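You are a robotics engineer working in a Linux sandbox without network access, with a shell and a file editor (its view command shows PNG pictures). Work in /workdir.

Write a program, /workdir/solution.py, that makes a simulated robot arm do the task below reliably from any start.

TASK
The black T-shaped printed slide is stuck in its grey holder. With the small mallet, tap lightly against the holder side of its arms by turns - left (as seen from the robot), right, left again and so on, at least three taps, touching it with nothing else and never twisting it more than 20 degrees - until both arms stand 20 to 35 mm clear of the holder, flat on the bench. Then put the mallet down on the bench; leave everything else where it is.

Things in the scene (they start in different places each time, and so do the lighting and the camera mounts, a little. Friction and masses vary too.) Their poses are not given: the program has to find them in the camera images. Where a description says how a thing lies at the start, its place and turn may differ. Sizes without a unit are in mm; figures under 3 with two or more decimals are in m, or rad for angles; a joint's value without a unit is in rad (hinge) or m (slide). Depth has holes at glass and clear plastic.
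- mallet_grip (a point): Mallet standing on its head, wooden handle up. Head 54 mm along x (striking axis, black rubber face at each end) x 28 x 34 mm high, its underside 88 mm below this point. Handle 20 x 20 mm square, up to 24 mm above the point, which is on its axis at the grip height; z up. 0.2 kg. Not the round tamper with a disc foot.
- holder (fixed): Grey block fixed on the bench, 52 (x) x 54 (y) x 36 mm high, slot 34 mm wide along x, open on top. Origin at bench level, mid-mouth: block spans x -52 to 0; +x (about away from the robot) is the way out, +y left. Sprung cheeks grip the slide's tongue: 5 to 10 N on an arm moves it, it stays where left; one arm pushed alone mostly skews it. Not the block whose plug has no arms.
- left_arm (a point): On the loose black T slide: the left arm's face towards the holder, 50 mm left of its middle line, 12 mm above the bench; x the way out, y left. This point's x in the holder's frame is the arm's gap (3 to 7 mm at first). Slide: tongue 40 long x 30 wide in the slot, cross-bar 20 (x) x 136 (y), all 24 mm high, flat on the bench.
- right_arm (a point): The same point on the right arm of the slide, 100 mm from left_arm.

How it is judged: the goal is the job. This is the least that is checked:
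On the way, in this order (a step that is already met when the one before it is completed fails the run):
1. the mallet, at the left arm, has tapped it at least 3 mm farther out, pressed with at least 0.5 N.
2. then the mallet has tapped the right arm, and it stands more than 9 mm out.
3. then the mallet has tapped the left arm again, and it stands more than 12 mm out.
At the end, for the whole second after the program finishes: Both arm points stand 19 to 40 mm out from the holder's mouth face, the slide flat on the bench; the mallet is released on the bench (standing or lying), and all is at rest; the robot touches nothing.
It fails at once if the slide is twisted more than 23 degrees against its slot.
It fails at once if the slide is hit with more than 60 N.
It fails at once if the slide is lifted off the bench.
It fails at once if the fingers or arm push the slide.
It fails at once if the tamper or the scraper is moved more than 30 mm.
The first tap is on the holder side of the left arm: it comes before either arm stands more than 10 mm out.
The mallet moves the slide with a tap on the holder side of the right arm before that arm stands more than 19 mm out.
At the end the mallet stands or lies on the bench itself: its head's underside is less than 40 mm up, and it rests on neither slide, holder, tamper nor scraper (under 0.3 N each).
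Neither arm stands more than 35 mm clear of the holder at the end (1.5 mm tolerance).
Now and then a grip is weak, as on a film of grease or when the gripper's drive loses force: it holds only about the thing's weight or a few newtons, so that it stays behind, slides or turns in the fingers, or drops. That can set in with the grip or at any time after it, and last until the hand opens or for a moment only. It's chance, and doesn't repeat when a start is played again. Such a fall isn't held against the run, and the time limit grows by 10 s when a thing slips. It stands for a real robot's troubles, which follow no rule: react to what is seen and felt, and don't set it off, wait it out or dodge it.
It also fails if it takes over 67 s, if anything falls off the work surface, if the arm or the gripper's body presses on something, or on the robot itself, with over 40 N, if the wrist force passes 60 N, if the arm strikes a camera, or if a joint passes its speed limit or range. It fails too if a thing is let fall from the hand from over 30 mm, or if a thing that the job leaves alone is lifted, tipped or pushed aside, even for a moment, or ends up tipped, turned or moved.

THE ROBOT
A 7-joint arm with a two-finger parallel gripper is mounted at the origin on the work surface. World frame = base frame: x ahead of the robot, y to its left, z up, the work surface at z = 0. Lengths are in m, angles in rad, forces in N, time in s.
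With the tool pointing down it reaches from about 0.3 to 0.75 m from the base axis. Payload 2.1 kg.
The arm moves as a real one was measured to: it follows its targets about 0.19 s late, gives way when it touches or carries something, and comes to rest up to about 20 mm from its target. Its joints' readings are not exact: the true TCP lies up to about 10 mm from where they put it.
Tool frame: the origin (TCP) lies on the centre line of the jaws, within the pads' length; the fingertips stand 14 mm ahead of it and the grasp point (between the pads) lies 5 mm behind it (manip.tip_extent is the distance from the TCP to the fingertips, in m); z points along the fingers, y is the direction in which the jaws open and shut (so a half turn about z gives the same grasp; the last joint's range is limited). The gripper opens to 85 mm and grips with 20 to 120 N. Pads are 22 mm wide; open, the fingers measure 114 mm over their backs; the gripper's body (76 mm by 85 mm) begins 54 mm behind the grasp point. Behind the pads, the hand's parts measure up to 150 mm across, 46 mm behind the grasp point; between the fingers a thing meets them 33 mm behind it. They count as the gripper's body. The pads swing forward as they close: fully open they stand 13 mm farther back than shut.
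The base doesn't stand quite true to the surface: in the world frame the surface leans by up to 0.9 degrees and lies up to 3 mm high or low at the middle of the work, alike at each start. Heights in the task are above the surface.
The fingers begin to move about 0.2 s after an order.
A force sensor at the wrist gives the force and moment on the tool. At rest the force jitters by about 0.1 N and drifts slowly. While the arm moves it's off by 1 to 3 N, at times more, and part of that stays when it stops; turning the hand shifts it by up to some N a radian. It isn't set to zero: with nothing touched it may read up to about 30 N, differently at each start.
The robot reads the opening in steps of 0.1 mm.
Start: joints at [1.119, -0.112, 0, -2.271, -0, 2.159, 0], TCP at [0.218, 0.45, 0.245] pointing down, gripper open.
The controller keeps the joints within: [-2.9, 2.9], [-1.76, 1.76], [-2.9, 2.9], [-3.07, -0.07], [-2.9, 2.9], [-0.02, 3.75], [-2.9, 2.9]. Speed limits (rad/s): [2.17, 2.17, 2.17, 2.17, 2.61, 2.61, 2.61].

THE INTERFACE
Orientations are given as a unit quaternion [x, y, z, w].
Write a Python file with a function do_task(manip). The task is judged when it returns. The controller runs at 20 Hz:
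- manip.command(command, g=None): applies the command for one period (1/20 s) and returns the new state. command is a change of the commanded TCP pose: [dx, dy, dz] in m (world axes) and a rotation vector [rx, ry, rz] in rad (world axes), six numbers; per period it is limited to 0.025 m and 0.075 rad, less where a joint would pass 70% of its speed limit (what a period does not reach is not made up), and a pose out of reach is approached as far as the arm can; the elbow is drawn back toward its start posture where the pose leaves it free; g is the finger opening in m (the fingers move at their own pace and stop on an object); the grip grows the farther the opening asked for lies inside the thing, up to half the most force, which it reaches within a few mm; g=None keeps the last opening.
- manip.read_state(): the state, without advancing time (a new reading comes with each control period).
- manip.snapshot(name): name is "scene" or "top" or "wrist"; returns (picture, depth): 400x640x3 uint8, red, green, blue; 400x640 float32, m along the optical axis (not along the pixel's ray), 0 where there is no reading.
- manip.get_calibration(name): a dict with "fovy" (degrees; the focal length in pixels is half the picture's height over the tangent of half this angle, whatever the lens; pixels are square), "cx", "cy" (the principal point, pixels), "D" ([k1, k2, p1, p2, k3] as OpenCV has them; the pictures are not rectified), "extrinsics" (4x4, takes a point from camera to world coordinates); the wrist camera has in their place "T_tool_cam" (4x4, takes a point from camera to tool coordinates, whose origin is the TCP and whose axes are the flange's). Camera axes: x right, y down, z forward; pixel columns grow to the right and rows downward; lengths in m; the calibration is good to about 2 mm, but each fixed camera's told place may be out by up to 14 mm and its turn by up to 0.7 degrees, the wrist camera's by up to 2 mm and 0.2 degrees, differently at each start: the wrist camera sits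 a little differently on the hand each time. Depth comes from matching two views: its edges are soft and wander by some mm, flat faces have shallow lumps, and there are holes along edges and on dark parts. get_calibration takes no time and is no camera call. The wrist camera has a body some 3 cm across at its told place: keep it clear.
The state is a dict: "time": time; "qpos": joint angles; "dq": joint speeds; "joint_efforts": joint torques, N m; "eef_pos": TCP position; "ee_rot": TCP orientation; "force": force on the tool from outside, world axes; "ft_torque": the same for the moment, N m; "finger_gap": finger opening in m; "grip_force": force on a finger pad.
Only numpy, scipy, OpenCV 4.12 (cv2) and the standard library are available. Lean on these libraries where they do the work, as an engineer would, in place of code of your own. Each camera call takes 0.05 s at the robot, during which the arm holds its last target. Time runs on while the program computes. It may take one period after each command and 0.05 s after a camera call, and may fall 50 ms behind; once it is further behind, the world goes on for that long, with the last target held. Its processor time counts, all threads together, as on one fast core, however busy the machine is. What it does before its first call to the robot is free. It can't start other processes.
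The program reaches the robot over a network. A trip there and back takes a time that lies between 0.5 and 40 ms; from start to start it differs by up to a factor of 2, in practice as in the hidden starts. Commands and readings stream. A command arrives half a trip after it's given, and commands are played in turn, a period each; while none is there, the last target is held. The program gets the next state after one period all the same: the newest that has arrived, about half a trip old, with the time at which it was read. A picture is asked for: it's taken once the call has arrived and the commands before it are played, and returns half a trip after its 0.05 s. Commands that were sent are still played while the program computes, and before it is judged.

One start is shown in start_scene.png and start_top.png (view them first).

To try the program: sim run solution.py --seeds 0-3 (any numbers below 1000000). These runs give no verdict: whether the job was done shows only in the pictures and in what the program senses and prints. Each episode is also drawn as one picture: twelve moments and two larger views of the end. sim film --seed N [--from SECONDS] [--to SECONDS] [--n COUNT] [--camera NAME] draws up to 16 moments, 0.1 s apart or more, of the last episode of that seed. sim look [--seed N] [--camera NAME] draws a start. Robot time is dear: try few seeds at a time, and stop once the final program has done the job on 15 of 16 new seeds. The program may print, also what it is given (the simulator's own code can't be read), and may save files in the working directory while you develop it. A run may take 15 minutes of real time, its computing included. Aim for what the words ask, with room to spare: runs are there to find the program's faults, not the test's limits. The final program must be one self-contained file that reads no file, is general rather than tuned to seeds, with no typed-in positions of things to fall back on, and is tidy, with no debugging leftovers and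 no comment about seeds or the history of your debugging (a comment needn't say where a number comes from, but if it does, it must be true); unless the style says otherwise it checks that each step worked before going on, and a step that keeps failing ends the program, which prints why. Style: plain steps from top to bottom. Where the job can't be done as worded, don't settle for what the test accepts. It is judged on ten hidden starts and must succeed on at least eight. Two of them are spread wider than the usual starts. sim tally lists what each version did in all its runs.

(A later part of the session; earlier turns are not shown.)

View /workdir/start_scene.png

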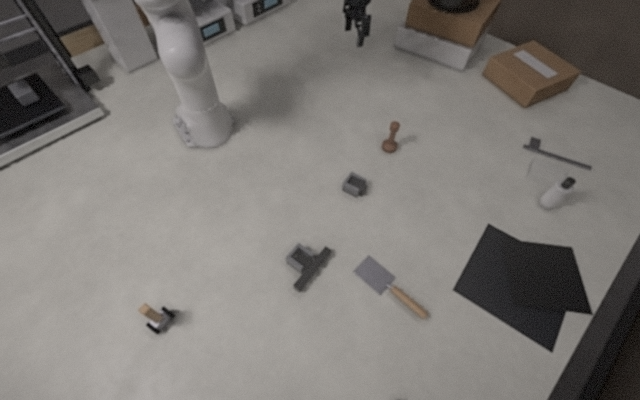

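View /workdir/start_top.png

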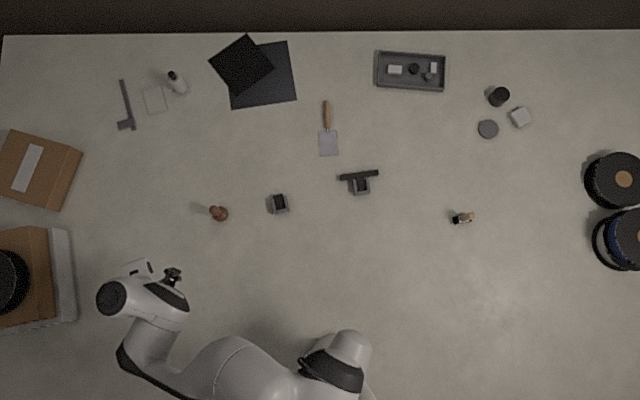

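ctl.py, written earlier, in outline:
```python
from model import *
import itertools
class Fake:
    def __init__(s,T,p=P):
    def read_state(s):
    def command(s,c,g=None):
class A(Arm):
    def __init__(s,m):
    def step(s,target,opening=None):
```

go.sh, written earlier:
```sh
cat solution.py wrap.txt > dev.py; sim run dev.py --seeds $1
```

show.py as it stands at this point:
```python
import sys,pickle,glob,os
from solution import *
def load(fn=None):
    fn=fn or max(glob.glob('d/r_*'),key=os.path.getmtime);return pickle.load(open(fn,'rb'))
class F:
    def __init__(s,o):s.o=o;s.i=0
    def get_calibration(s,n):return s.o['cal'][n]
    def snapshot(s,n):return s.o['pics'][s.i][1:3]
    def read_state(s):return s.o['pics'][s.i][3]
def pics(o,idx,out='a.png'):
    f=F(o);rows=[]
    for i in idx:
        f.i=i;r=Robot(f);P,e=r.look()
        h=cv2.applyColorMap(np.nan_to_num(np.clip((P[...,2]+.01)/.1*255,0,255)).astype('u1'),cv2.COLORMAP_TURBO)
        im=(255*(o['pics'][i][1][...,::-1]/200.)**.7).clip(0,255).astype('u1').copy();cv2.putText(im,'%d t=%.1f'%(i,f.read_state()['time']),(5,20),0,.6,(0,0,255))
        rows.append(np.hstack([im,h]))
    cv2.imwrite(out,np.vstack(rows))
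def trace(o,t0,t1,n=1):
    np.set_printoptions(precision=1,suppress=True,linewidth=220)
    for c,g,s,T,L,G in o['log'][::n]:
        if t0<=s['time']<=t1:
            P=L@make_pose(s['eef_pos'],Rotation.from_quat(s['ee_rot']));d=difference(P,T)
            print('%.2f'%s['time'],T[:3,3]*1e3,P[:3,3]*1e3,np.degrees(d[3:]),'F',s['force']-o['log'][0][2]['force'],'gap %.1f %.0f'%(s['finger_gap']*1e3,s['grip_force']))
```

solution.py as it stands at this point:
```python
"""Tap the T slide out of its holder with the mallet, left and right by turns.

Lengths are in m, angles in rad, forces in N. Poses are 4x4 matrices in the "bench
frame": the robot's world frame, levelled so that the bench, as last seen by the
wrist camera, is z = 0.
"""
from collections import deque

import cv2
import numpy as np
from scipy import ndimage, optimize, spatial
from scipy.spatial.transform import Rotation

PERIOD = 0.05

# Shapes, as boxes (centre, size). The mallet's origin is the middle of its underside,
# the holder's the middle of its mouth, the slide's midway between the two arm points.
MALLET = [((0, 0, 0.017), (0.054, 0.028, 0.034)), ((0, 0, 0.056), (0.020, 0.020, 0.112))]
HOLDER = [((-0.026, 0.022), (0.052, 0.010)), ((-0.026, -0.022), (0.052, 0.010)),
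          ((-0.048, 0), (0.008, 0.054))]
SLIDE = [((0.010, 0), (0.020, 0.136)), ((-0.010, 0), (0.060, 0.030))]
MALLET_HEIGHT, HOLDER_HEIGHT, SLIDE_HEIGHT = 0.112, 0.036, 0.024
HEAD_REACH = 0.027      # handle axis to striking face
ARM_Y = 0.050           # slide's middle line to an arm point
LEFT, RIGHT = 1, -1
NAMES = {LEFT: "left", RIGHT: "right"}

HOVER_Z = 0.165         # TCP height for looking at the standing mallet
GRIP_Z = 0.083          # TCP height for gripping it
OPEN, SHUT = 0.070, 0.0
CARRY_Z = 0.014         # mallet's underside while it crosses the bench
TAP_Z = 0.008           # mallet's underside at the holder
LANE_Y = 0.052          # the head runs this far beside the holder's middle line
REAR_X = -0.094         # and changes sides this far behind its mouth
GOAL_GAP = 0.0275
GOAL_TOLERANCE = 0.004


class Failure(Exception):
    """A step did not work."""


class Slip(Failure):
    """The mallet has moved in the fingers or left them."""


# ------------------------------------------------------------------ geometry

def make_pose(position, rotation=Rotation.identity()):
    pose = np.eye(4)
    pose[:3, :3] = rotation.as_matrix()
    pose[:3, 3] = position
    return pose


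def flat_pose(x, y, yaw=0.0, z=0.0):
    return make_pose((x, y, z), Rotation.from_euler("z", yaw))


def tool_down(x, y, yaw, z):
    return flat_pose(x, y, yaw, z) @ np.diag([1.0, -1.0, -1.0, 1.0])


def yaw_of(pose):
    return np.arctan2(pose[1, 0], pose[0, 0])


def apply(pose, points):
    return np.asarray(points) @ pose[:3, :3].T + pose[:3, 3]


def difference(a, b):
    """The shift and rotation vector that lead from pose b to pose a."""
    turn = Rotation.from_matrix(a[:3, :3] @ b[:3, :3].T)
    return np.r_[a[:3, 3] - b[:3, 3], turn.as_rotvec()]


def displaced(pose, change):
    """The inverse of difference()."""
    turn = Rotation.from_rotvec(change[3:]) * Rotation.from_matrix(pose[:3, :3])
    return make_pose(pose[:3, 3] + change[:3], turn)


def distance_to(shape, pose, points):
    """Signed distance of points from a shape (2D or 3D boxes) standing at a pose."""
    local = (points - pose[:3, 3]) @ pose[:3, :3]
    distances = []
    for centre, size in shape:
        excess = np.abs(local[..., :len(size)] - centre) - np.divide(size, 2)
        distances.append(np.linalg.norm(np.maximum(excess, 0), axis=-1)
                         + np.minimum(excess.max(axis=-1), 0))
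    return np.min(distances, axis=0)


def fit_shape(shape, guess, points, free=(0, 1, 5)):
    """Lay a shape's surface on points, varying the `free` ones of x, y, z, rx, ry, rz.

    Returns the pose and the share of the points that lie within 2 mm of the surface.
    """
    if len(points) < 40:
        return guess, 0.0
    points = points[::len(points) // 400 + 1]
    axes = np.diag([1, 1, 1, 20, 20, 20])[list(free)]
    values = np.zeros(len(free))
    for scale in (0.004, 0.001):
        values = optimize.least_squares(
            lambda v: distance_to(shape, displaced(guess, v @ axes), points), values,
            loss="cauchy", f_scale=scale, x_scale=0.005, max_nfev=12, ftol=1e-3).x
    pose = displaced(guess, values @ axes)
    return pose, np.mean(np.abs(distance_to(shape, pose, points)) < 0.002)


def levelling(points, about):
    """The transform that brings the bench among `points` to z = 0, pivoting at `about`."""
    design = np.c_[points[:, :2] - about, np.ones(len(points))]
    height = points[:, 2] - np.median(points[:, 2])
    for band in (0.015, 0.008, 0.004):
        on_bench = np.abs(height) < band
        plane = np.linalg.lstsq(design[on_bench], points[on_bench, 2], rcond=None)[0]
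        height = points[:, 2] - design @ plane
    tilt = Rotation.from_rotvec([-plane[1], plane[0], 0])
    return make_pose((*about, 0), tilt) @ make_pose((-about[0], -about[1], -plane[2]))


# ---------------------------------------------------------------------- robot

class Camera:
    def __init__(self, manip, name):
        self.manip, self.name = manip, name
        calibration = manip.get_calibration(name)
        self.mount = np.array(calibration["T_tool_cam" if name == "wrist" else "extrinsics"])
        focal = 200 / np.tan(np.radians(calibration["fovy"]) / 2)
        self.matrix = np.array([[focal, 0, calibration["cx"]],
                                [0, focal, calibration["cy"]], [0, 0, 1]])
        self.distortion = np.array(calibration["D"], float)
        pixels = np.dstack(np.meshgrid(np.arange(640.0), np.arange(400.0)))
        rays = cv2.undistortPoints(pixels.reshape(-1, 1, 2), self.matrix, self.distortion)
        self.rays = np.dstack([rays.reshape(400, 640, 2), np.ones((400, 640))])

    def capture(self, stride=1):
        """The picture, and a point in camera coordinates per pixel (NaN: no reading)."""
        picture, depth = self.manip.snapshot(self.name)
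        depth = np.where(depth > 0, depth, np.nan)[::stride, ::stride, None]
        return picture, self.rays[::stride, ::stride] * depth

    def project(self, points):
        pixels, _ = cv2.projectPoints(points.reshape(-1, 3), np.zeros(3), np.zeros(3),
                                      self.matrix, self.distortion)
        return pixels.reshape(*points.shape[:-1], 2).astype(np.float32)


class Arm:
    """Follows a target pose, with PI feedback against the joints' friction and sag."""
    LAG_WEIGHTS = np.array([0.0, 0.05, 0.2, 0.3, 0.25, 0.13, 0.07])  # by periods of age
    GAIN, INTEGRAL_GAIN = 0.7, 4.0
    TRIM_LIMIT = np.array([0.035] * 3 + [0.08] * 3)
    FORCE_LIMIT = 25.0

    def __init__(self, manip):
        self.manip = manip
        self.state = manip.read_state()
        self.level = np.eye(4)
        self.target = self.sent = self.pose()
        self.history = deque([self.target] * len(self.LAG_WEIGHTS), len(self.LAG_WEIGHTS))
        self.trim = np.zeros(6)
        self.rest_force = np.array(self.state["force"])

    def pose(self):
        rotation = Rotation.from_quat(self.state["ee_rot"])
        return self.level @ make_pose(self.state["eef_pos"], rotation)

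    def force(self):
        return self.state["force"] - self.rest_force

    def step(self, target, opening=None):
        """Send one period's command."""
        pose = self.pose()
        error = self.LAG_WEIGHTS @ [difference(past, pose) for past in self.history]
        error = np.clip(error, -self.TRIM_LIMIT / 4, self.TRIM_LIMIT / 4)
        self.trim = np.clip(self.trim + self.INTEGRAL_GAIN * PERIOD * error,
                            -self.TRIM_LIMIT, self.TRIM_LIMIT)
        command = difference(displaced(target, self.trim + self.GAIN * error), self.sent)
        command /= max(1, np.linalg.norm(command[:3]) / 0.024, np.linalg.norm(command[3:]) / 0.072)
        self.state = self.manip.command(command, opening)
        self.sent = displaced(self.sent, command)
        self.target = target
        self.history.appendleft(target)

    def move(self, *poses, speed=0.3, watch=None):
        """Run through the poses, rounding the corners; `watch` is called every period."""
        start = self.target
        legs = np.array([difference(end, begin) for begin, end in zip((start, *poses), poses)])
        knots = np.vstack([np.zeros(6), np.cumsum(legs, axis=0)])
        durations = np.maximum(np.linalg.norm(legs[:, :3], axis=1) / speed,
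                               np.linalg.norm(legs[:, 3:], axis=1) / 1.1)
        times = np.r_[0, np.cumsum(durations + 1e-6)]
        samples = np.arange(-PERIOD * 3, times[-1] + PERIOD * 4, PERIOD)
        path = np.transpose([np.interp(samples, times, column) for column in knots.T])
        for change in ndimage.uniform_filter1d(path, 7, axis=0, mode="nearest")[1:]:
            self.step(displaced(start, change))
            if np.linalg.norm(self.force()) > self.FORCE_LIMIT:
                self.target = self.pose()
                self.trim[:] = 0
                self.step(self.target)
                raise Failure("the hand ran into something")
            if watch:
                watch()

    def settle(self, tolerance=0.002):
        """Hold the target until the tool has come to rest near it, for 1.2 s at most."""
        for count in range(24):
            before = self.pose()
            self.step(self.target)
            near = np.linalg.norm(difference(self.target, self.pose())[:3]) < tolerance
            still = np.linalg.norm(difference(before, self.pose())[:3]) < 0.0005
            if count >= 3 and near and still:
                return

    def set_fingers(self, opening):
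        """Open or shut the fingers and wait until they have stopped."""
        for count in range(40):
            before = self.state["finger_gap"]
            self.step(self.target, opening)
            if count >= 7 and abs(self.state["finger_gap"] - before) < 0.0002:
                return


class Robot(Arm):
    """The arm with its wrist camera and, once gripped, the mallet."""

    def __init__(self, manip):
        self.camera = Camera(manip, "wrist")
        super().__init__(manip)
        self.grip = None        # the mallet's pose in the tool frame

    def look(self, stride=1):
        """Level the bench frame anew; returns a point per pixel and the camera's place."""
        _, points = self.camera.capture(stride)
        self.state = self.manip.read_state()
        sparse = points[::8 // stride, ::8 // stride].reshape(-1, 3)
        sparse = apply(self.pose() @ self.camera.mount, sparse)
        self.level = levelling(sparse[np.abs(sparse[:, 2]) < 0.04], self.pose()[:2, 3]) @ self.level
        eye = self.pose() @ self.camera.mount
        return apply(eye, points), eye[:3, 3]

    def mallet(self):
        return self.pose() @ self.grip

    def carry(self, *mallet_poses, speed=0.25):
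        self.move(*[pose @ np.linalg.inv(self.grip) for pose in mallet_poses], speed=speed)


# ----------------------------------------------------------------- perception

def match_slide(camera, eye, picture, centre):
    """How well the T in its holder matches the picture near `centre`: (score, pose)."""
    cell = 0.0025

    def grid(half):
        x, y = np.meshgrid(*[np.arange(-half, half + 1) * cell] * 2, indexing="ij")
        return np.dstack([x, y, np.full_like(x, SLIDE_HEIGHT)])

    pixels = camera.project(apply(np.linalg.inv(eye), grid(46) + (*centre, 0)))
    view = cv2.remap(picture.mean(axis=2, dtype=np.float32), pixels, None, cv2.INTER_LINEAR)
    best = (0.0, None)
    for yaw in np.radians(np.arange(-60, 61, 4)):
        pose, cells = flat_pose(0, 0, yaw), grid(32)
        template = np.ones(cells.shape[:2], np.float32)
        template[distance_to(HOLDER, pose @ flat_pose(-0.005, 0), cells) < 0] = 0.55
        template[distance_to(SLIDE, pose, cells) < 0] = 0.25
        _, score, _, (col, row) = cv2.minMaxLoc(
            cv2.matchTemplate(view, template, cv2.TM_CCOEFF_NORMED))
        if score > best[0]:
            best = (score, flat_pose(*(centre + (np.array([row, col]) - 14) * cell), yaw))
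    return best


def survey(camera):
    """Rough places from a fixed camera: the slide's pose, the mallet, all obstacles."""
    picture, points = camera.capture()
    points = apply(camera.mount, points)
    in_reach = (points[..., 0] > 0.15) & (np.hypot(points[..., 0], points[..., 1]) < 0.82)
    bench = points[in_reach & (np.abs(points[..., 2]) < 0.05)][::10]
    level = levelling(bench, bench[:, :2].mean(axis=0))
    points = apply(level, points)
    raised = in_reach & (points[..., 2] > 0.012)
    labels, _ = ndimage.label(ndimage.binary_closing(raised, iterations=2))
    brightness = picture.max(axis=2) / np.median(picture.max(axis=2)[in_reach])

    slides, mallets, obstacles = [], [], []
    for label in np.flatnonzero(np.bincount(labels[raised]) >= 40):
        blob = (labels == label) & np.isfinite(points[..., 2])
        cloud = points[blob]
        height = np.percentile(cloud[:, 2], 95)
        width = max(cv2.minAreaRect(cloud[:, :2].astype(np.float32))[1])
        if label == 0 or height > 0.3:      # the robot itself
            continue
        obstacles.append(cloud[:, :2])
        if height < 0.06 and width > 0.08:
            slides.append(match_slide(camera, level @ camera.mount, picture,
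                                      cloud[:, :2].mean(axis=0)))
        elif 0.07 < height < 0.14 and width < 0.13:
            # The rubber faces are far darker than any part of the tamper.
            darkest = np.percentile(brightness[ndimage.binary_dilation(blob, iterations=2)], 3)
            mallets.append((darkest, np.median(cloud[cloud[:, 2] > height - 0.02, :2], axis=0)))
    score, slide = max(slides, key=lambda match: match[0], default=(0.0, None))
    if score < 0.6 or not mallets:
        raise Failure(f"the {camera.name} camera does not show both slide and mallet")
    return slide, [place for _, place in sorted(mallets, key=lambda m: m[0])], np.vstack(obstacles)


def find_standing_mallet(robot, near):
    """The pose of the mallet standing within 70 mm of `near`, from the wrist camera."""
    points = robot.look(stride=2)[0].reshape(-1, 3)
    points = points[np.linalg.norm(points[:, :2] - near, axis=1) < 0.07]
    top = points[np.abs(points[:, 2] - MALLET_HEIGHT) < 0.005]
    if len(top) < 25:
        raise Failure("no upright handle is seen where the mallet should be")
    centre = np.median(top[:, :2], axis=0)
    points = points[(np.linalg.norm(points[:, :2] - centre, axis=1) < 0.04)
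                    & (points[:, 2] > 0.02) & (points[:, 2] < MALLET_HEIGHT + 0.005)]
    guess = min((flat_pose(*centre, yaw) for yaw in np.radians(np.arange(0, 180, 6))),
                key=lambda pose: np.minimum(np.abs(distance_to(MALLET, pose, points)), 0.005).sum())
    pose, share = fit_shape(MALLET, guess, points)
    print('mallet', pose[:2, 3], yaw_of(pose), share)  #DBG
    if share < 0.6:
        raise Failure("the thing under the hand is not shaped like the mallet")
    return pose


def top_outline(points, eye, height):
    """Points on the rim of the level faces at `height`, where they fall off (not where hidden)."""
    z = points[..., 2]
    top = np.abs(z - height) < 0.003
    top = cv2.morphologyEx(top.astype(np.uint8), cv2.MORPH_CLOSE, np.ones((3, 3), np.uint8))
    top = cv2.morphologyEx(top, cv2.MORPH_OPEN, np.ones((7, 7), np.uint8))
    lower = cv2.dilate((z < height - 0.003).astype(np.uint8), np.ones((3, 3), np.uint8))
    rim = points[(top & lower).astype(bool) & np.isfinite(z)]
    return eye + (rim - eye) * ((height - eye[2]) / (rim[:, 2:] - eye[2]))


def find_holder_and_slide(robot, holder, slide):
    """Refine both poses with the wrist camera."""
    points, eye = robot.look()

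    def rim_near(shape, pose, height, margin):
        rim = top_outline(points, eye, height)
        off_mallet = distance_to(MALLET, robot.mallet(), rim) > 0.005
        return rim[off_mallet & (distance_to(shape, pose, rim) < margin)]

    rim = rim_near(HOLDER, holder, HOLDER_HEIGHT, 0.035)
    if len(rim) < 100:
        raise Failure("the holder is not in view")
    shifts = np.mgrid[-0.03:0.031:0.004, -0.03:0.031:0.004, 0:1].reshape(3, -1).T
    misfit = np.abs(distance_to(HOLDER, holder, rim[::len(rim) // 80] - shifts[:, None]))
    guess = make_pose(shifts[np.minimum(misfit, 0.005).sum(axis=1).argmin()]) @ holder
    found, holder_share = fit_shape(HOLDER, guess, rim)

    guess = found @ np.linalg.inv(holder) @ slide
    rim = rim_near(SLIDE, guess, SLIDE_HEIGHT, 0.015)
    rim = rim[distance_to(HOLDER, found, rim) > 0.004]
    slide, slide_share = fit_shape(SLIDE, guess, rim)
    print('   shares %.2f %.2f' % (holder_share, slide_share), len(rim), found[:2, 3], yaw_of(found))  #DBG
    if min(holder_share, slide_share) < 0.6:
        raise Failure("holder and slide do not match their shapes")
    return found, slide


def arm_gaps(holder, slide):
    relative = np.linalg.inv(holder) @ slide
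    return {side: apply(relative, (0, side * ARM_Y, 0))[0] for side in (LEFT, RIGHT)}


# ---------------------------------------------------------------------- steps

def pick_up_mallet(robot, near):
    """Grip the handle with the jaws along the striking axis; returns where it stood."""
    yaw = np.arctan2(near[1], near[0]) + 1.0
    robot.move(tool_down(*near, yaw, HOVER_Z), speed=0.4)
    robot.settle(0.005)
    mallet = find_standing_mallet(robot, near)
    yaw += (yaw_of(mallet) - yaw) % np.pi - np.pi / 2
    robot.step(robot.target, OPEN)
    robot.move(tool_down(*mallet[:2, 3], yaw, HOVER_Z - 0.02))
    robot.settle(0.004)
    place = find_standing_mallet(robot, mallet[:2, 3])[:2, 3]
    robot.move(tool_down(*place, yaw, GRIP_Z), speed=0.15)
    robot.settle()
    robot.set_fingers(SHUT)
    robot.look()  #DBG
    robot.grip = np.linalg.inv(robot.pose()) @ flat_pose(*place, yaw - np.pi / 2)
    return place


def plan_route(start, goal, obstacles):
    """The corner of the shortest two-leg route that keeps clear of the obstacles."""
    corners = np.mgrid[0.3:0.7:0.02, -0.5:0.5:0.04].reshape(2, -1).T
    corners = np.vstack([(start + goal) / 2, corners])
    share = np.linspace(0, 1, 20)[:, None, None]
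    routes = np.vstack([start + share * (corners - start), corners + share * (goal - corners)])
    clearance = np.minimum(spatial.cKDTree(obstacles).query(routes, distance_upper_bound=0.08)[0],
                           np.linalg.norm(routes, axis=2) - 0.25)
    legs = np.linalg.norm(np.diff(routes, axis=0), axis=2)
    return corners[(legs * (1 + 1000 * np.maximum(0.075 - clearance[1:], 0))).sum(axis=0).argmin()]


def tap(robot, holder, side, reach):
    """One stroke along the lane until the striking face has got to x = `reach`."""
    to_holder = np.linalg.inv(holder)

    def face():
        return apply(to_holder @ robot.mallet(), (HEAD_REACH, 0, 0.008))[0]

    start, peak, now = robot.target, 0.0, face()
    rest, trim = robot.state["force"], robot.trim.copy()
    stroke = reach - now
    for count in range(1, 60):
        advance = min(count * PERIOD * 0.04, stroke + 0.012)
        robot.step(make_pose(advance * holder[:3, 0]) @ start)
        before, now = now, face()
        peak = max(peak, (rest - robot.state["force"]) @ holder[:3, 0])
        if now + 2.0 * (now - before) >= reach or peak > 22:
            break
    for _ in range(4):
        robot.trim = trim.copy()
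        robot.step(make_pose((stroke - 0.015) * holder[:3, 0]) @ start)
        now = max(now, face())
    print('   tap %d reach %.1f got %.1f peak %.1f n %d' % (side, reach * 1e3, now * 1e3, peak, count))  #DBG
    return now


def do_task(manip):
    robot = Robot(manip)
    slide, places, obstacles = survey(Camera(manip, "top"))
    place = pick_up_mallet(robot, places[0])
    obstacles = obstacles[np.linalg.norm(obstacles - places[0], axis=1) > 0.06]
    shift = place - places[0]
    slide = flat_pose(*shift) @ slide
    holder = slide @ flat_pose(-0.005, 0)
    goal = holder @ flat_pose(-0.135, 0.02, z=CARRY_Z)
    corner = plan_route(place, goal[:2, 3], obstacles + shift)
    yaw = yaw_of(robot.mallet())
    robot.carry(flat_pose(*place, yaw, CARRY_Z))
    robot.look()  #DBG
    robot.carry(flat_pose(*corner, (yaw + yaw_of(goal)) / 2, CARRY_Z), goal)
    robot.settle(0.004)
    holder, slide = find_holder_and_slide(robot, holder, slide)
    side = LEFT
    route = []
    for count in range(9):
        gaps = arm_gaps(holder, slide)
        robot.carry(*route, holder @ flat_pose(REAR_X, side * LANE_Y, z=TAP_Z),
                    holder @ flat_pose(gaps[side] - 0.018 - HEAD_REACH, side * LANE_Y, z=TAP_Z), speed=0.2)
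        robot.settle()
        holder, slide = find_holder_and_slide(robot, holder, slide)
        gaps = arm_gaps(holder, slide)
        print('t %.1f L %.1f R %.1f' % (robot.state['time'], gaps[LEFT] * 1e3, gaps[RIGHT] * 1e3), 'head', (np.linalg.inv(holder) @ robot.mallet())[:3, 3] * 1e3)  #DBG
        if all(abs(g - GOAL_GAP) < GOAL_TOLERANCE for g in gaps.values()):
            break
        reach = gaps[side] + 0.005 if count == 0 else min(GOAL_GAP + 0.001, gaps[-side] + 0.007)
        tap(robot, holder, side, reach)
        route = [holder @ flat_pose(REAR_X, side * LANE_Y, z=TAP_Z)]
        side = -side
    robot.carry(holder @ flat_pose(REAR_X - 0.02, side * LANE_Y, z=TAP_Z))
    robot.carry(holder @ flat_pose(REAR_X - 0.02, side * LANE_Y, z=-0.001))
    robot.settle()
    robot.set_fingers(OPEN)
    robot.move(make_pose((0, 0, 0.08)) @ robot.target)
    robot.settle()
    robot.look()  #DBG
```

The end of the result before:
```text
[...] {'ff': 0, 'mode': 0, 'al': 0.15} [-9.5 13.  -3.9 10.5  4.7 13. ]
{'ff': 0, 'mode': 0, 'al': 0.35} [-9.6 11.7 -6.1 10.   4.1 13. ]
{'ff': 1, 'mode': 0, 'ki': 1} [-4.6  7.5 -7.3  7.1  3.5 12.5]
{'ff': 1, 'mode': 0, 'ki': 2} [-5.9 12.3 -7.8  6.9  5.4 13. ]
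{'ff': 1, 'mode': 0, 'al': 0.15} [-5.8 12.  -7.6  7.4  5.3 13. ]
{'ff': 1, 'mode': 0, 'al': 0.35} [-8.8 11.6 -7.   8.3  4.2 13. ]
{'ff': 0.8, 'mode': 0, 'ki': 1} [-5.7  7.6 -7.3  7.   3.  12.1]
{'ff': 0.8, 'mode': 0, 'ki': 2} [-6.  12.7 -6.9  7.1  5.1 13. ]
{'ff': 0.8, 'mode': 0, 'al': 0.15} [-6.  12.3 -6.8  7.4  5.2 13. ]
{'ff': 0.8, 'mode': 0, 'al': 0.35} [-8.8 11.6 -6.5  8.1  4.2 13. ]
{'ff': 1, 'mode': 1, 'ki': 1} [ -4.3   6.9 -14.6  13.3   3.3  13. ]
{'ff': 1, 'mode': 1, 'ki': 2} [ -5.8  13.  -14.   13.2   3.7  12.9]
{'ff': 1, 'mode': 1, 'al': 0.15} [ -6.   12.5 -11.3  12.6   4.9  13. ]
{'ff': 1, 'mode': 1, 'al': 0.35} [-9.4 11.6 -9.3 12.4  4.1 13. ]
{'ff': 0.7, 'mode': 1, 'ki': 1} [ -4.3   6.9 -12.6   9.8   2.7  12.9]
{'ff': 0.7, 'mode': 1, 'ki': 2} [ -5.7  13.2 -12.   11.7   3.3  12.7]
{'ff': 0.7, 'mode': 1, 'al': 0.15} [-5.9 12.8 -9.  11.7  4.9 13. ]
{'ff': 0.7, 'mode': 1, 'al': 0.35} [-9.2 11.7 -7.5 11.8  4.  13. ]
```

```bash
cd /workdir; cat > ctl2.py <<'E'
from ctl import *
import ctl
class B(Arm):
    W=np.array([0,0,.1,.25,.3,.2,.1,.05]);ff=.9;ki=1.5;fd=1;fm=1;sm=7;vs=.01;clip=.004;const=0
    def __init__(s,m):
        super().__init__(m);s.h=deque([s.target]*8,8);s.dirn=np.zeros(7);s.v=np.zeros(6)
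    def step(s,target,opening=None):
        pose=s.pose()
        e=.35*difference(s.h[2],pose)+.65*difference(s.h[3],pose)
        lim=s.clip*np.array([1,1,1,4,4,4])
        s.trim+=s.ki*.05*np.clip(e,-lim,lim)
        Fs,E=kin(s.state['qpos']);J=J_at(Fs,E[:3,3]);p=P;Ji=np.linalg.pinv(J)
        v=difference(target,s.target)/.05;acc=(v-s.v)/.05;s.v=v
        dq=Ji@v
        s.dirn=np.clip(s.dirn+dq*.05/.002,-1,1) if s.vs==0 else np.tanh((dq+.0*Ji@e)/s.vs)
        K=np.diag(KQ*p[1])+J.T@np.diag(KX*np.repeat(p[2:4],3))@J
        D=np.diag(KQD*p[4])+J.T@np.diag(KXD*np.repeat(p[5:7],3))@J
        M=mass(Fs)+np.eye(7)*p[0]
        f=J@np.linalg.solve(K,s.ff*p[8:15]*s.dirn+s.fd*D@dq+s.fm*M@Ji@acc)
        c=difference(displaced(target,s.trim+f),s.sent)
        s.state=s.manip.command(c,opening);s.sent=displaced(s.sent,c);s.target=target
        s.h.appendleft(target)
if __name__=='__main__':
  np.set_printoptions(precision=1)
  for v in (.12,.08):trial(ff=.9,ki=1,v=v)
  trial(ff=0,ki=1,v=.1)
  ctl.A=B
  for kw in (dict(),dict(vs=0),dict(fm=0),dict(fm=0,vs=0),dict(ki=.7),dict(ki=3),dict(v=.12),dict(v=.12,fm=0),dict(ff=0),dict(fd=0,fm=0)):trial(**kw)
  Fs,E=kin(np.array([0,.3,0,-2.1,0,2.4,-1.57]));np.set_printoptions(precision=2);print(mass(Fs))
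E
OMP_NUM_THREADS=1 python3 ctl2.py
```

```text
{'ff': 0.9, 'ki': 1, 'v': 0.12} [-4.5  6.  -4.9  5.9  3.3 14.6]
{'ff': 0.9, 'ki': 1, 'v': 0.08} [-4.5  4.9 -4.3  4.8  3.  17.7]
{'ff': 0, 'ki': 1, 'v': 0.1} [-8.9  9.3 -4.4  7.2  2.4 15.4]
{} [-2.5  4.4 -4.7  4.4  2.  12.1]
{'vs': 0} [-3.4  6.3 -5.4  6.4  2.7 12.8]
{'fm': 0} [-5.   5.8 -5.9  7.7  2.3 12.6]
{'fm': 0, 'vs': 0} [-6.5  8.  -8.6  8.3  5.5 13. ]
{'ki': 0.7} [-3.8  2.1 -3.6  3.8  2.3 11.8]
{'ki': 3} [-3.2  5.3 -6.6  5.9  1.8 11.4]
{'v': 0.12} [-2.   3.9 -5.1  2.3  1.7 12.3]
{'v': 0.12, 'fm': 0} [-3.7  4.8 -5.   4.9  2.  14.4]
{'ff': 0} [-4.6  6.  -5.   6.2  1.7 11.6]
{'fd': 0, 'fm': 0} [-5.4  6.8 -7.7  9.8  2.2 12.1]
[[ 1.87 -0.01  1.66 -0.01 -0.03 -0.   -0.01]
 [-0.01  2.29 -0.02 -1.16 -0.02 -0.2  -0.  ]
 [ 1.66 -0.02  1.55 -0.01 -0.02  0.   -0.01]
 [-0.01 -1.16 -0.01  1.2   0.02  0.23  0.  ]
 [-0.03 -0.02 -0.02  0.02  0.03  0.    0.01]
 [-0.   -0.2   0.    0.23  0.    0.08  0.  ]
 [-0.01 -0.   -0.01  0.    0.01  0.    0.01]]
```

```bash
cd /workdir; python3 - <<'E'
import re
s=open('solution.py').read()
a=s.index('class Arm:');b=s.index('class Robot(Arm)')
s=s[:a]+'''def jacobian(joints, tcp):
    """TCP motion per joint motion, from the arm's modified Denavit-Hartenberg table."""
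    table = [(0, 0.333, 0), (0, 0, -1), (0, 0.316, 1), (0.0825, 0, 1),
             (-0.0825, 0.384, -1), (0, 0, 1), (0.088, 0, 1)]
    frame, frames = np.eye(4), []
    for (a, d, twist), angle in zip(table, joints):
        cos, sin, flat = np.cos(angle), np.sin(angle), 1 - abs(twist)
        frame = frame @ [[cos, -sin, 0, a], [sin * flat, cos * flat, -twist, -twist * d],
                         [sin * twist, cos * twist, flat, flat * d], [0, 0, 0, 1]]
        frames.append(frame)
    axes, origins = np.array(frames)[:, :3, 2], np.array(frames)[:, :3, 3]
    return np.hstack([np.cross(axes, tcp - origins), axes]).T


class Arm:
    """Moves the tool in the world frame, making up for the arm's give and friction."""

    # The arm as joint and tool springs behind a delay, fitted to its recorded motion.
    JOINT_SPRINGS = np.diag([77, 58, 96, 48, 68, 48, 19])
    JOINT_DAMPERS = np.diag([7.4, 11.1, 9.3, 9.3, 5.6, 3.7, 1.9])
    TOOL_SPRINGS = np.diag([370] * 3 + [11] * 3)
    TOOL_DAMPERS = np.diag([33] * 3 + [1.6] * 3)
    FRICTION = np.array([0.95, 1.56, 0.63, 1.72, 1.69, 1.63, 0.81])
    INERTIA = np.array([[1.8, 0, 1.5, 0, 0, 0, 0], [0, 2.1, 0, -1.05, 0, -0.2, 0],
                        [1.5, 0, 1.5, 0, 0, 0, 0], [0, -1.05, 0, 1.25, 0, 0.2, 0],
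                        [0, 0, 0, 0, 0.1, 0, 0], [0, -0.2, 0, 0.2, 0, 0.15, 0],
                        [0, 0, 0, 0, 0, 0, 0.08]])
    DELAY = 3           # periods
    TRIM_RATE = 1.0     # per second
    FORCE_LIMIT = 25.0

    def __init__(self, manip):
        self.manip = manip
        self.state = manip.read_state()
        self.target = self.sent = self.pose()
        self.history = deque([self.target] * (self.DELAY + 1), self.DELAY + 1)
        self.velocity, self.trim = np.zeros(6), np.zeros(6)
        self.rest_force = np.array(self.state["force"])

    def pose(self):
        return make_pose(self.state["eef_pos"], Rotation.from_quat(self.state["ee_rot"]))

    def lead(self, velocity, acceleration):
        """How far the command must run ahead of the target for the arm to keep up."""
        jac = jacobian(self.state["qpos"], self.state["eef_pos"])
        inverse = np.linalg.pinv(jac)
        speeds = inverse @ velocity
        torques = (self.INERTIA @ inverse @ acceleration
                   + self.JOINT_DAMPERS @ speeds + jac.T @ self.TOOL_DAMPERS @ velocity
                   + 0.9 * self.FRICTION * np.tanh(speeds / 0.01))
        return jac @ np.linalg.solve(self.JOINT_SPRINGS + jac.T @ self.TOOL_SPRINGS @ jac, torques)

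    def step(self, target, opening=None):
        """Send one period's command."""
        limit = np.array([0.004] * 3 + [0.016] * 3)
        error = np.clip(difference(self.history[0], self.pose()), -limit, limit)
        self.trim = np.clip(self.trim + self.TRIM_RATE * PERIOD * error, -5 * limit, 5 * limit)
        velocity = difference(target, self.target) / PERIOD
        lead = self.lead(velocity, (velocity - self.velocity) / PERIOD)
        command = difference(displaced(target, self.trim + lead), self.sent)
        command /= max(1, np.linalg.norm(command[:3]) / 0.024, np.linalg.norm(command[3:]) / 0.072)
        self.state = self.manip.command(command, opening)
        self.sent, self.target, self.velocity = displaced(self.sent, command), target, velocity
        self.history.append(target)

    def move(self, *poses, speed, ease=0.11):
        """Run through the poses, easing the start, corners and end over about +-`ease` s."""
        start = self.target
        legs = np.array([difference(end, begin) for begin, end in zip((start, *poses), poses)])
        knots = np.vstack([np.zeros(6), np.cumsum(legs, axis=0)])
        durations = np.maximum(np.linalg.norm(legs[:, :3], axis=1) / speed,
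                               np.linalg.norm(legs[:, 3:], axis=1) / 1.0)
        times = np.r_[0, np.cumsum(durations + 1e-6)]
        samples = np.arange(-2 * ease, times[-1] + 2 * ease + PERIOD, PERIOD)
        path = np.transpose([np.interp(samples, times, column) for column in knots.T])
        for change in ndimage.gaussian_filter1d(path, ease / PERIOD, axis=0, truncate=2,
                                                mode="nearest"):
            self.step(displaced(start, change))
            if np.linalg.norm(self.state["force"] - self.rest_force) > self.FORCE_LIMIT:
                self.target = self.pose()
                raise Failure("the hand ran into something")

    def settle(self):
        """Hold the target until the tool has come to rest, for 1 s at most."""
        for count in range(20):
            before = self.state["eef_pos"]
            self.step(self.target)
            if count >= self.DELAY and np.linalg.norm(self.state["eef_pos"] - before) < 0.0004:
                return

    def set_fingers(self, opening):
        """Open or shut the fingers and wait until they have stopped."""
        for count in range(40):
            before = self.state["finger_gap"]
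            self.step(self.target, opening)
            if count >= 7 and abs(self.state["finger_gap"] - before) < 0.0002:
                return


'''+s[b:]
open('solution.py','w').write(s)
E
cat > ctl3.py <<'E'
from ctl import *
import ctl
class C(Arm):
    ease=.11
    def move(s,*a,speed=.2):Arm.move(s,*a,speed=speed,ease=s.ease)
ctl.A=C
np.set_printoptions(precision=1)
for kw in (dict(),dict(ease=.15),dict(ease=.08),dict(TRIM_RATE=.5),dict(TRIM_RATE=2),dict(v=.13),dict(v=.22,ease=.15)):trial(**kw)
E
OMP_NUM_THREADS=1 python3 ctl3.py
cat > t5.py <<'E'
from show import *
o=load();f=F(o);cam=Camera(f,'wrist')
for i,H in ((5,flat_pose(.5788,.0897,-.34)),(6,flat_pose(.5788,.0897,-.34))):
    f.i=i;s=f.read_state();T=make_pose(s['eef_pos'],Rotation.from_quat(s['ee_rot']))@cam.mount
    P=apply(T,cam.capture()[1]);sp=P[::8,::8].reshape(-1,3);L=levelling(sp[abs(sp[:,2])<.04],s['eef_pos'][:2]);P=apply(L,P);eye=(L@T)[:3,3]
    img=np.full((900,800,3),255,'u1')
    for h,col in ((.036,(0,0,255)),(.024,(255,0,0))):
        r=apply(np.linalg.inv(H),top_outline(P,eye,h))
        for p in r:cv2.circle(img,(int(550+p[0]*6000),int(450-p[1]*6000)),1,col,-1)
    for c,z in HOLDER:cv2.rectangle(img,(int(550+(c[0]-z[0]/2)*6000),int(450-(c[1]-z[1]/2)*6000)),(int(550+(c[0]+z[0]/2)*6000),int(450-(c[1]+z[1]/2)*6000)),(0,160,0))
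    cv2.imwrite('x%d.png'%i,img)
cv2.imwrite('a.png',np.hstack([cv2.imread('x5.png'),cv2.imread('x6.png')]))
E
python3 t5.py
```

View /workdir/a.png

```text
{} [-1.9  1.9 -6.1  1.6  3.4 11.8]
{'ease': 0.15} [-1.8  1.6 -5.2  1.8  2.9 13.2]
{'ease': 0.08} [-2.   2.3 -6.4  2.8  3.8 10.9]
{'TRIM_RATE': 0.5} [-3.4  1.8 -4.5  3.   2.7 11.8]
{'TRIM_RATE': 2} [-2.   3.3 -7.6  4.6  3.8 11.9]
{'v': 0.13} [-2.   1.3 -5.8  1.6  2.6 13.3]
{'v': 0.22, 'ease': 0.15} [-1.8  1.7 -5.   1.7  3.1 12.5]
```

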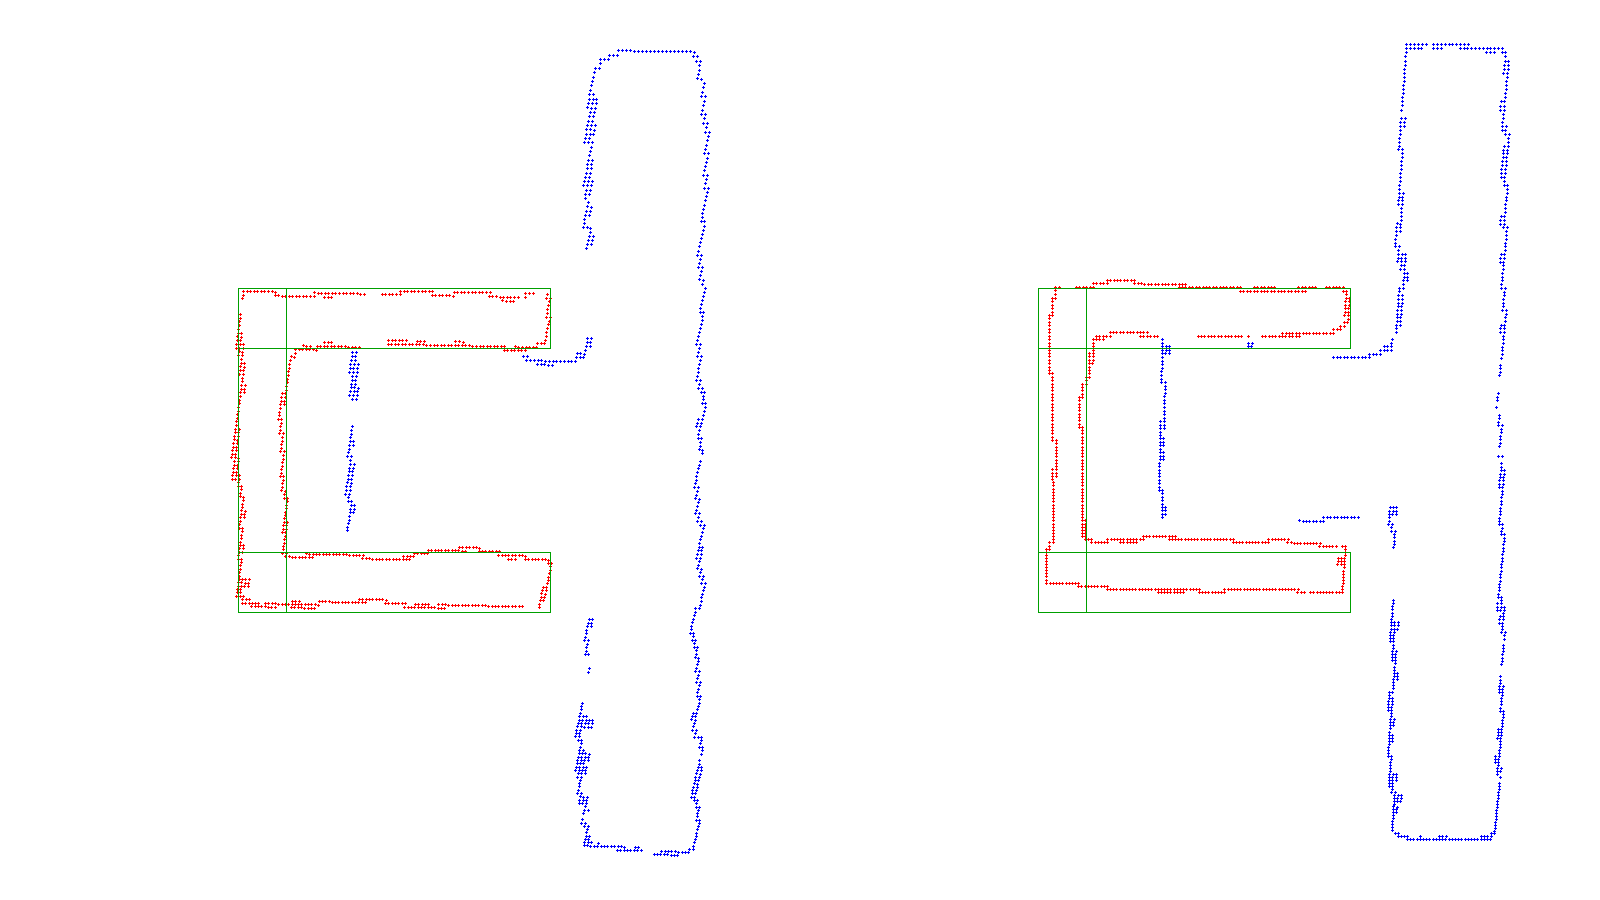

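```bash
cd /workdir; python3 - <<'E'
s=open('solution.py').read()
a=s.index('class Robot(Arm)');b=s.index('# ----------------------------------------------------------------- perception')
s=s[:a]+'''class Robot(Arm):
    """The arm with its wrist camera and, once gripped, the mallet, in the bench frame."""

    def __init__(self, manip):
        self.camera = Camera(manip, "wrist")
        super().__init__(manip)
        self.level = np.eye(4)      # world frame to bench frame
        self.grip = None            # the mallet's pose in the tool frame

    def tool(self):
        return self.level @ self.pose()

    def mallet(self):
        return self.tool() @ self.grip

    def go(self, *tool_poses, **pace):
        self.move(*[np.linalg.inv(self.level) @ pose for pose in tool_poses], **pace)

    def carry(self, *mallet_poses, **pace):
        self.go(*[pose @ np.linalg.inv(self.grip) for pose in mallet_poses], **pace)

    def look(self):
        """Come to rest and level the bench frame anew; returns a point per pixel."""
        self.settle()
        _, points = self.camera.capture()
        self.state = self.manip.read_state()
        sparse = apply(self.pose() @ self.camera.mount, points[::8, ::8].reshape(-1, 3))
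        self.level = levelling(sparse[np.abs(sparse[:, 2]) < 0.04], self.state["eef_pos"][:2])
        return apply(self.tool() @ self.camera.mount, points)


'''+s[b:]
s=s.replace("points = robot.look(stride=2)[0].reshape(-1, 3)","points = robot.look()[::2, ::2].reshape(-1, 3)")
s=s.replace("def capture(self, stride=1)","def capture(self)").replace('''        depth = np.where(depth > 0, depth, np.nan)[::stride, ::stride, None]
        return picture, self.rays[::stride, ::stride] * depth''','''        return picture, self.rays * np.where(depth > 0, depth, np.nan)[..., None]''')
s=s.replace("    points, eye = robot.look()\n","    points = robot.look()\n    eye = (robot.tool() @ robot.camera.mount)[:3, 3]\n")
s=s.replace("def fit_shape(shape, guess, points, free=(0, 1, 5)):","def fit_shape(shape, guess, points, free=(0, 1, 5), inset=0.0):")
s=s.replace("lambda v: distance_to(shape, displaced(guess, v @ axes), points), values,","lambda v: distance_to(shape, displaced(guess, v @ axes), points) + inset, values,").replace("for scale in (0.004, 0.001)","for scale in (0.004, 0.0015)")
s=s.replace("np.abs(distance_to(shape, pose, points)) < 0.002","np.abs(distance_to(shape, pose, points) + inset) < 0.002")
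s=s.replace("fit_shape(HOLDER, guess, rim)","fit_shape(HOLDER, guess, rim, inset=RIM_INSET)").replace("fit_shape(SLIDE, guess, rim)","fit_shape(SLIDE, guess, rim, inset=RIM_INSET)")
s=s.replace("LEFT, RIGHT = 1","RIM_INSET = 0.001       # soft depth edges make a top face look this much smaller all round\nLEFT, RIGHT = 1")
a=s.index('def pick_up_mallet');b=s.index('def plan_route')
s=s[:a]+'''def pick_up_mallet(robot, near):
    """Grip the handle with the jaws along the striking axis; returns where it stood."""
    yaw = np.arctan2(near[1], near[0]) + 1.0
    here = robot.tool()
    bearing = (np.arctan2(here[1, 3], here[0, 3]) + yaw - 1.0) / 2
    robot.go(tool_down(0.47 * np.cos(bearing), 0.47 * np.sin(bearing), (yaw_of(here) + yaw) / 2, 0.21),
             tool_down(*near, yaw, HOVER_Z), speed=0.33, ease=0.2)
    mallet = find_standing_mallet(robot, near)
    yaw += (yaw_of(mallet) - yaw) % np.pi - np.pi / 2
    robot.step(robot.target, OPEN)
    robot.go(tool_down(*mallet[:2, 3], yaw, HOVER_Z - 0.02), speed=0.15)
    place = find_standing_mallet(robot, mallet[:2, 3])[:2, 3]
    robot.go(tool_down(*place, yaw, GRIP_Z), speed=0.12)
    robot.settle()
    robot.set_fingers(SHUT)
    robot.look()  #DBG
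    robot.grip = np.linalg.inv(robot.tool()) @ flat_pose(*place, yaw - np.pi / 2)
    return place


'''+s[b:]
a=s.index('def tap(')
s=s[:a]+'''def tap(robot, holder, side, reach):
    """One stroke along the lane until the striking face has got to x = `reach`."""
    to_holder = np.linalg.inv(holder)
    out = robot.level[:3, :3].T @ holder[:3, 0]

    def face():
        return apply(to_holder @ robot.mallet(), (HEAD_REACH, 0, 0.008))[0]

    start, peak, now = robot.target, 0.0, face()
    rest, trim = robot.state["force"], robot.trim.copy()
    stroke = reach - now
    for count in range(1, 60):
        advance = min(count * PERIOD * 0.04, stroke + 0.03)
        robot.trim = trim.copy()
        robot.step(make_pose(advance * out) @ start)
        before, now = now, face()
        peak = max(peak, (rest - robot.state["force"]) @ out)
        if count > 8: print('      %.1f %.1f %.1f' % ((reach - stroke + advance) * 1e3, now * 1e3, (rest - robot.state["force"]) @ out), end=';')  #DBG
        if now + 3.0 * (now - before) >= reach or peak > 20:
            break
    for i in range(1, 8):
        robot.trim = trim.copy()
        robot.step(make_pose(max(advance - 0.006 * i, stroke - 0.02) * out) @ start)
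        print('   | %.1f %.1f' % (face() * 1e3, (rest - robot.state["force"]) @ out), end=';')  #DBG
        now = max(now, face())
    print('\\n   tap %d reach %.1f got %.1f peak %.1f n %d' % (side, reach * 1e3, now * 1e3, peak, count))  #DBG
    return now


def do_task(manip):
    robot = Robot(manip)
    slide, places, obstacles = survey(Camera(manip, "top"))
    place = pick_up_mallet(robot, places[0])
    obstacles = obstacles[np.linalg.norm(obstacles - places[0], axis=1) > 0.06]
    shift = place - places[0]
    slide = flat_pose(*shift) @ slide
    holder = slide @ flat_pose(-0.005, 0)
    goal = holder @ flat_pose(-0.135, 0.02, z=CARRY_Z)
    corner = plan_route(place, goal[:2, 3], obstacles + shift)
    yaw = yaw_of(robot.mallet())
    robot.carry(flat_pose(*place, yaw, CARRY_Z), speed=0.1)
    robot.look()  #DBG
    robot.carry(flat_pose(*corner, (yaw + yaw_of(goal)) / 2, CARRY_Z), goal, speed=0.22, ease=0.15)
    holder, slide = find_holder_and_slide(robot, holder, slide)
    side = LEFT
    route = []

    def measure():
        nonlocal holder, slide, gaps
        holder, slide = find_holder_and_slide(robot, holder, slide)
        gaps = arm_gaps(holder, slide)
        print('t %.1f L %.1f R %.1f' % (robot.state['time'], gaps[LEFT] * 1e3, gaps[RIGHT] * 1e3), 'head', (np.linalg.inv(holder) @ robot.mallet())[:3, 3] * 1e3)  #DBG
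    gaps = arm_gaps(holder, slide)
    for count in range(9):
        robot.carry(*route, holder @ flat_pose(REAR_X, side * 0.06, z=TAP_Z),
                    holder @ flat_pose(gaps[side] - 0.018 - HEAD_REACH, side * LANE_Y, z=TAP_Z), speed=0.18)
        if side == LEFT:
            measure()
        else:
            robot.look()
            print('head', (np.linalg.inv(holder) @ robot.mallet())[:3, 3] * 1e3)  #DBG
        if all(abs(g - GOAL_GAP) < GOAL_TOLERANCE for g in gaps.values()):
            break
        reach = gaps[side] + 0.0055 if count == 0 else min(GOAL_GAP + 0.001, gaps[-side] + 0.008)
        tap(robot, holder, side, reach)
        if side == LEFT:
            measure()
        route = [holder @ flat_pose(REAR_X, side * 0.06, z=TAP_Z)]
        side = -side
    robot.carry(holder @ flat_pose(REAR_X - 0.02, side * LANE_Y, z=TAP_Z), speed=0.18)
    robot.carry(holder @ flat_pose(REAR_X - 0.02, side * LANE_Y, z=-0.001), speed=0.05)
    robot.settle()
    robot.set_fingers(OPEN)
    robot.move(make_pose((0, 0, 0.08)) @ robot.target, speed=0.15)
    robot.look()  #DBG
'''
s=s.replace("REAR_X = -0.094","REAR_X = -0.098").replace("TAP_Z = 0.008","TAP_Z = 0.009")
open('solution.py','w').write(s)
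s=open('show.py').read()
s=s.replace("r=Robot(f);P,e=r.look()","r=Robot(f);r.settle=lambda:0;P=r.look()").replace("d=difference(P,T)","T=L@T;d=difference(P,T)")
open('show.py','w').write(s)
E
sh go.sh 0
```

```text
seed 0: ran (46.01 s, 0.85 s of it while the program computed)
  peaks (forces smoothed over 0.04 s; joint_speed as a share of its limit): {'wrist_N': 11.96, 'joint_speed': 0.32}
  printed:
    mallet [ 0.4    -0.4573] 1.6361452968249595 0.9595588235294118
    mallet [ 0.4007 -0.4573] 1.592297690693327 0.9439775910364145
       shares 0.97 0.99 663 [0.5777 0.0918] -0.3478082084685509
       shares 1.00 1.00 664 [0.5799 0.091 ] -0.3566936599797436
    t 14.7 L 5.0 R 5.6 head [-39.8412  49.6678   6.6063]
          5.1 0.4 0.3;      7.1 2.5 1.0;      9.1 4.5 -0.1;      11.1 6.4 0.1;   | 8.2 1.8;   | 8.4 2.5;   | 8.2 1.2;   | 6.9 -1.8;   | 3.7 -0.9;   | -1.5 0.6;   | -5.8 1.7;
       tap 1 reach 10.5 got 8.4 peak 1.6 n 12
       shares 1.00 0.99 736 [0.58   0.0909] -0.3575728902720853
    t 16.1 L 5.2 R 5.2 head [-32.9607  47.876    6.6495]
    head [-38.5585 -50.1834   9.3547]
          6.4 -1.3 0.8;      8.4 0.8 0.9;      10.4 2.8 0.5;      12.4 4.8 0.4;      14.4 6.8 1.0;      16.4 8.6 2.1;   | 8.7 2.8;   | 8.7 3.3;   | 8.7 2.4;   | 7.9 -1.0;   | 6.1 -1.2;   | 1.8 0.8;   | -3.4 4.3;
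       tap -1 reach 13.2 got 8.7 peak 2.1 n 14
       shares 1.00 0.99 688 [0.5797 0.091 ] -0.362051638766041
    t 21.5 L 5.0 R 6.5 head [-37.8201  51.0848   6.6226]
          7.2 -1.0 0.1;      9.2 1.0 -0.3;      11.2 3.0 -0.5;      13.2 4.9 -0.1;      15.2 6.9 0.5;      17.2 8.6 2.1;      19.2 9.2 2.5;      21.2 9.4 3.1;      23.2 9.7 3.2;      25.2 10.2 4.1;      27.2 10.6 4.3;      29.2 11.1 4.9;      31.2 11.9 5.2;      33.2 13.0 4.8;   | 14.5 4.8;   | 16.2 4.5;   | 17.6 1.3;   | 17.3 0.3;   | 16.3 -0.2;   | 14.0 0.3;   | 9.8 -0.4;
       tap 1 reach 14.5 got 17.6 peak 5.2 n 22
       shares 1.00 0.97 714 [0.5801 0.0901] -0.35979871623017856
    t 23.3 L 11.8 R 12.4 head [-31.7858  51.4609   5.6864]
    head [-30.0857 -50.6486   9.1498]
          14.9 7.0 0.6;      16.9 9.1 0.4;      18.9 11.1 -0.3;      20.9 13.2 1.3;      22.9 15.1 2.8;   | 15.4 3.4;   | 15.5 3.4;   | 15.6 1.1;   | 14.7 -1.6;   | 12.5 -1.3;   | 7.9 -0.3;   | 2.6 3.9;
       tap -1 reach 19.8 got 15.6 peak 2.8 n 13
       shares 1.00 1.00 723 [0.5801 0.0909] -0.35666566459041704
    t 28.9 L 11.8 R 13.1 head [-30.6416  49.8446   6.5536]
          14.4 5.6 -0.0;      16.4 7.6 -0.4;      18.4 9.6 -0.4;      20.4 11.7 -0.2;      22.4 13.8 0.8;      24.4 15.5 1.7;      26.4 16.3 2.8;      28.4 16.9 2.1;      30.4 17.2 2.9;      32.4 17.5 3.6;      34.4 17.9 4.2;      36.4 18.5 4.2;      38.4 19.4 4.2;   | 20.5 4.0;   | 22.0 4.2;   | 23.2 0.9;   | 22.9 -0.1;   | 22.2 -2.3;   | 19.9 -1.6;   | 15.5 -1.5;
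       tap 1 reach 21.1 got 23.2 peak 4.2 n 21
       shares 1.00 0.97 785 [0.5802 0.0906] -0.3495132551983217
    t 30.6 L 21.1 R 11.9 head [-24.7626  50.8214   5.3829]
    head [-30.9116 -50.8199   9.1773]
          14.1 6.3 -1.0;      16.1 8.4 -0.5;      18.1 10.4 0.6;      20.1 12.4 0.3;      22.1 14.4 0.7;      24.1 16.2 1.2;      26.1 18.0 0.4;      28.1 19.6 1.2;      30.1 20.7 2.2;      32.1 21.1 3.6;      34.1 21.6 2.6;      36.1 22.2 2.7;      38.1 23.1 3.2;      40.1 24.1 3.7;      42.1 25.3 4.2;   | 26.6 4.4;   | 28.1 4.2;   | 29.5 1.2;   | 29.0 -0.3;   | 28.1 -1.5;   | 25.0 -1.0;   | 20.1 -0.9;
       tap -1 reach 28.5 got 29.5 peak 4.2 n 23
       shares 1.00 0.99 746 [0.5804 0.0911] -0.3520459240495095
    t 36.7 L 16.5 R 27.4 head [-20.463   50.0423   6.3342]
          24.5 16.4 -0.8;      26.5 18.3 -0.7;      28.5 19.9 -0.0;      30.5 21.3 0.6;      32.5 22.7 0.8;      34.5 24.1 0.7;   | 25.7 1.5;   | 27.2 1.3;   | 28.2 -0.2;   | 27.5 -1.7;   | 25.6 -1.5;   | 21.2 -1.2;   | 15.8 1.2;
       tap 1 reach 28.5 got 28.2 peak 0.8 n 14
       shares 1.00 0.98 792 [0.58   0.0904] -0.3608990173702125
    t 38.2 L 25.2 R 23.7 head [-15.0909  50.6041   5.3949]
    head [-11.9994 -48.6011   7.8387]
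    d/r_221886029.pkl end 44.5833
seed 0 drawn, picture: /workdir/pics/film_10_0.png
1 run
```

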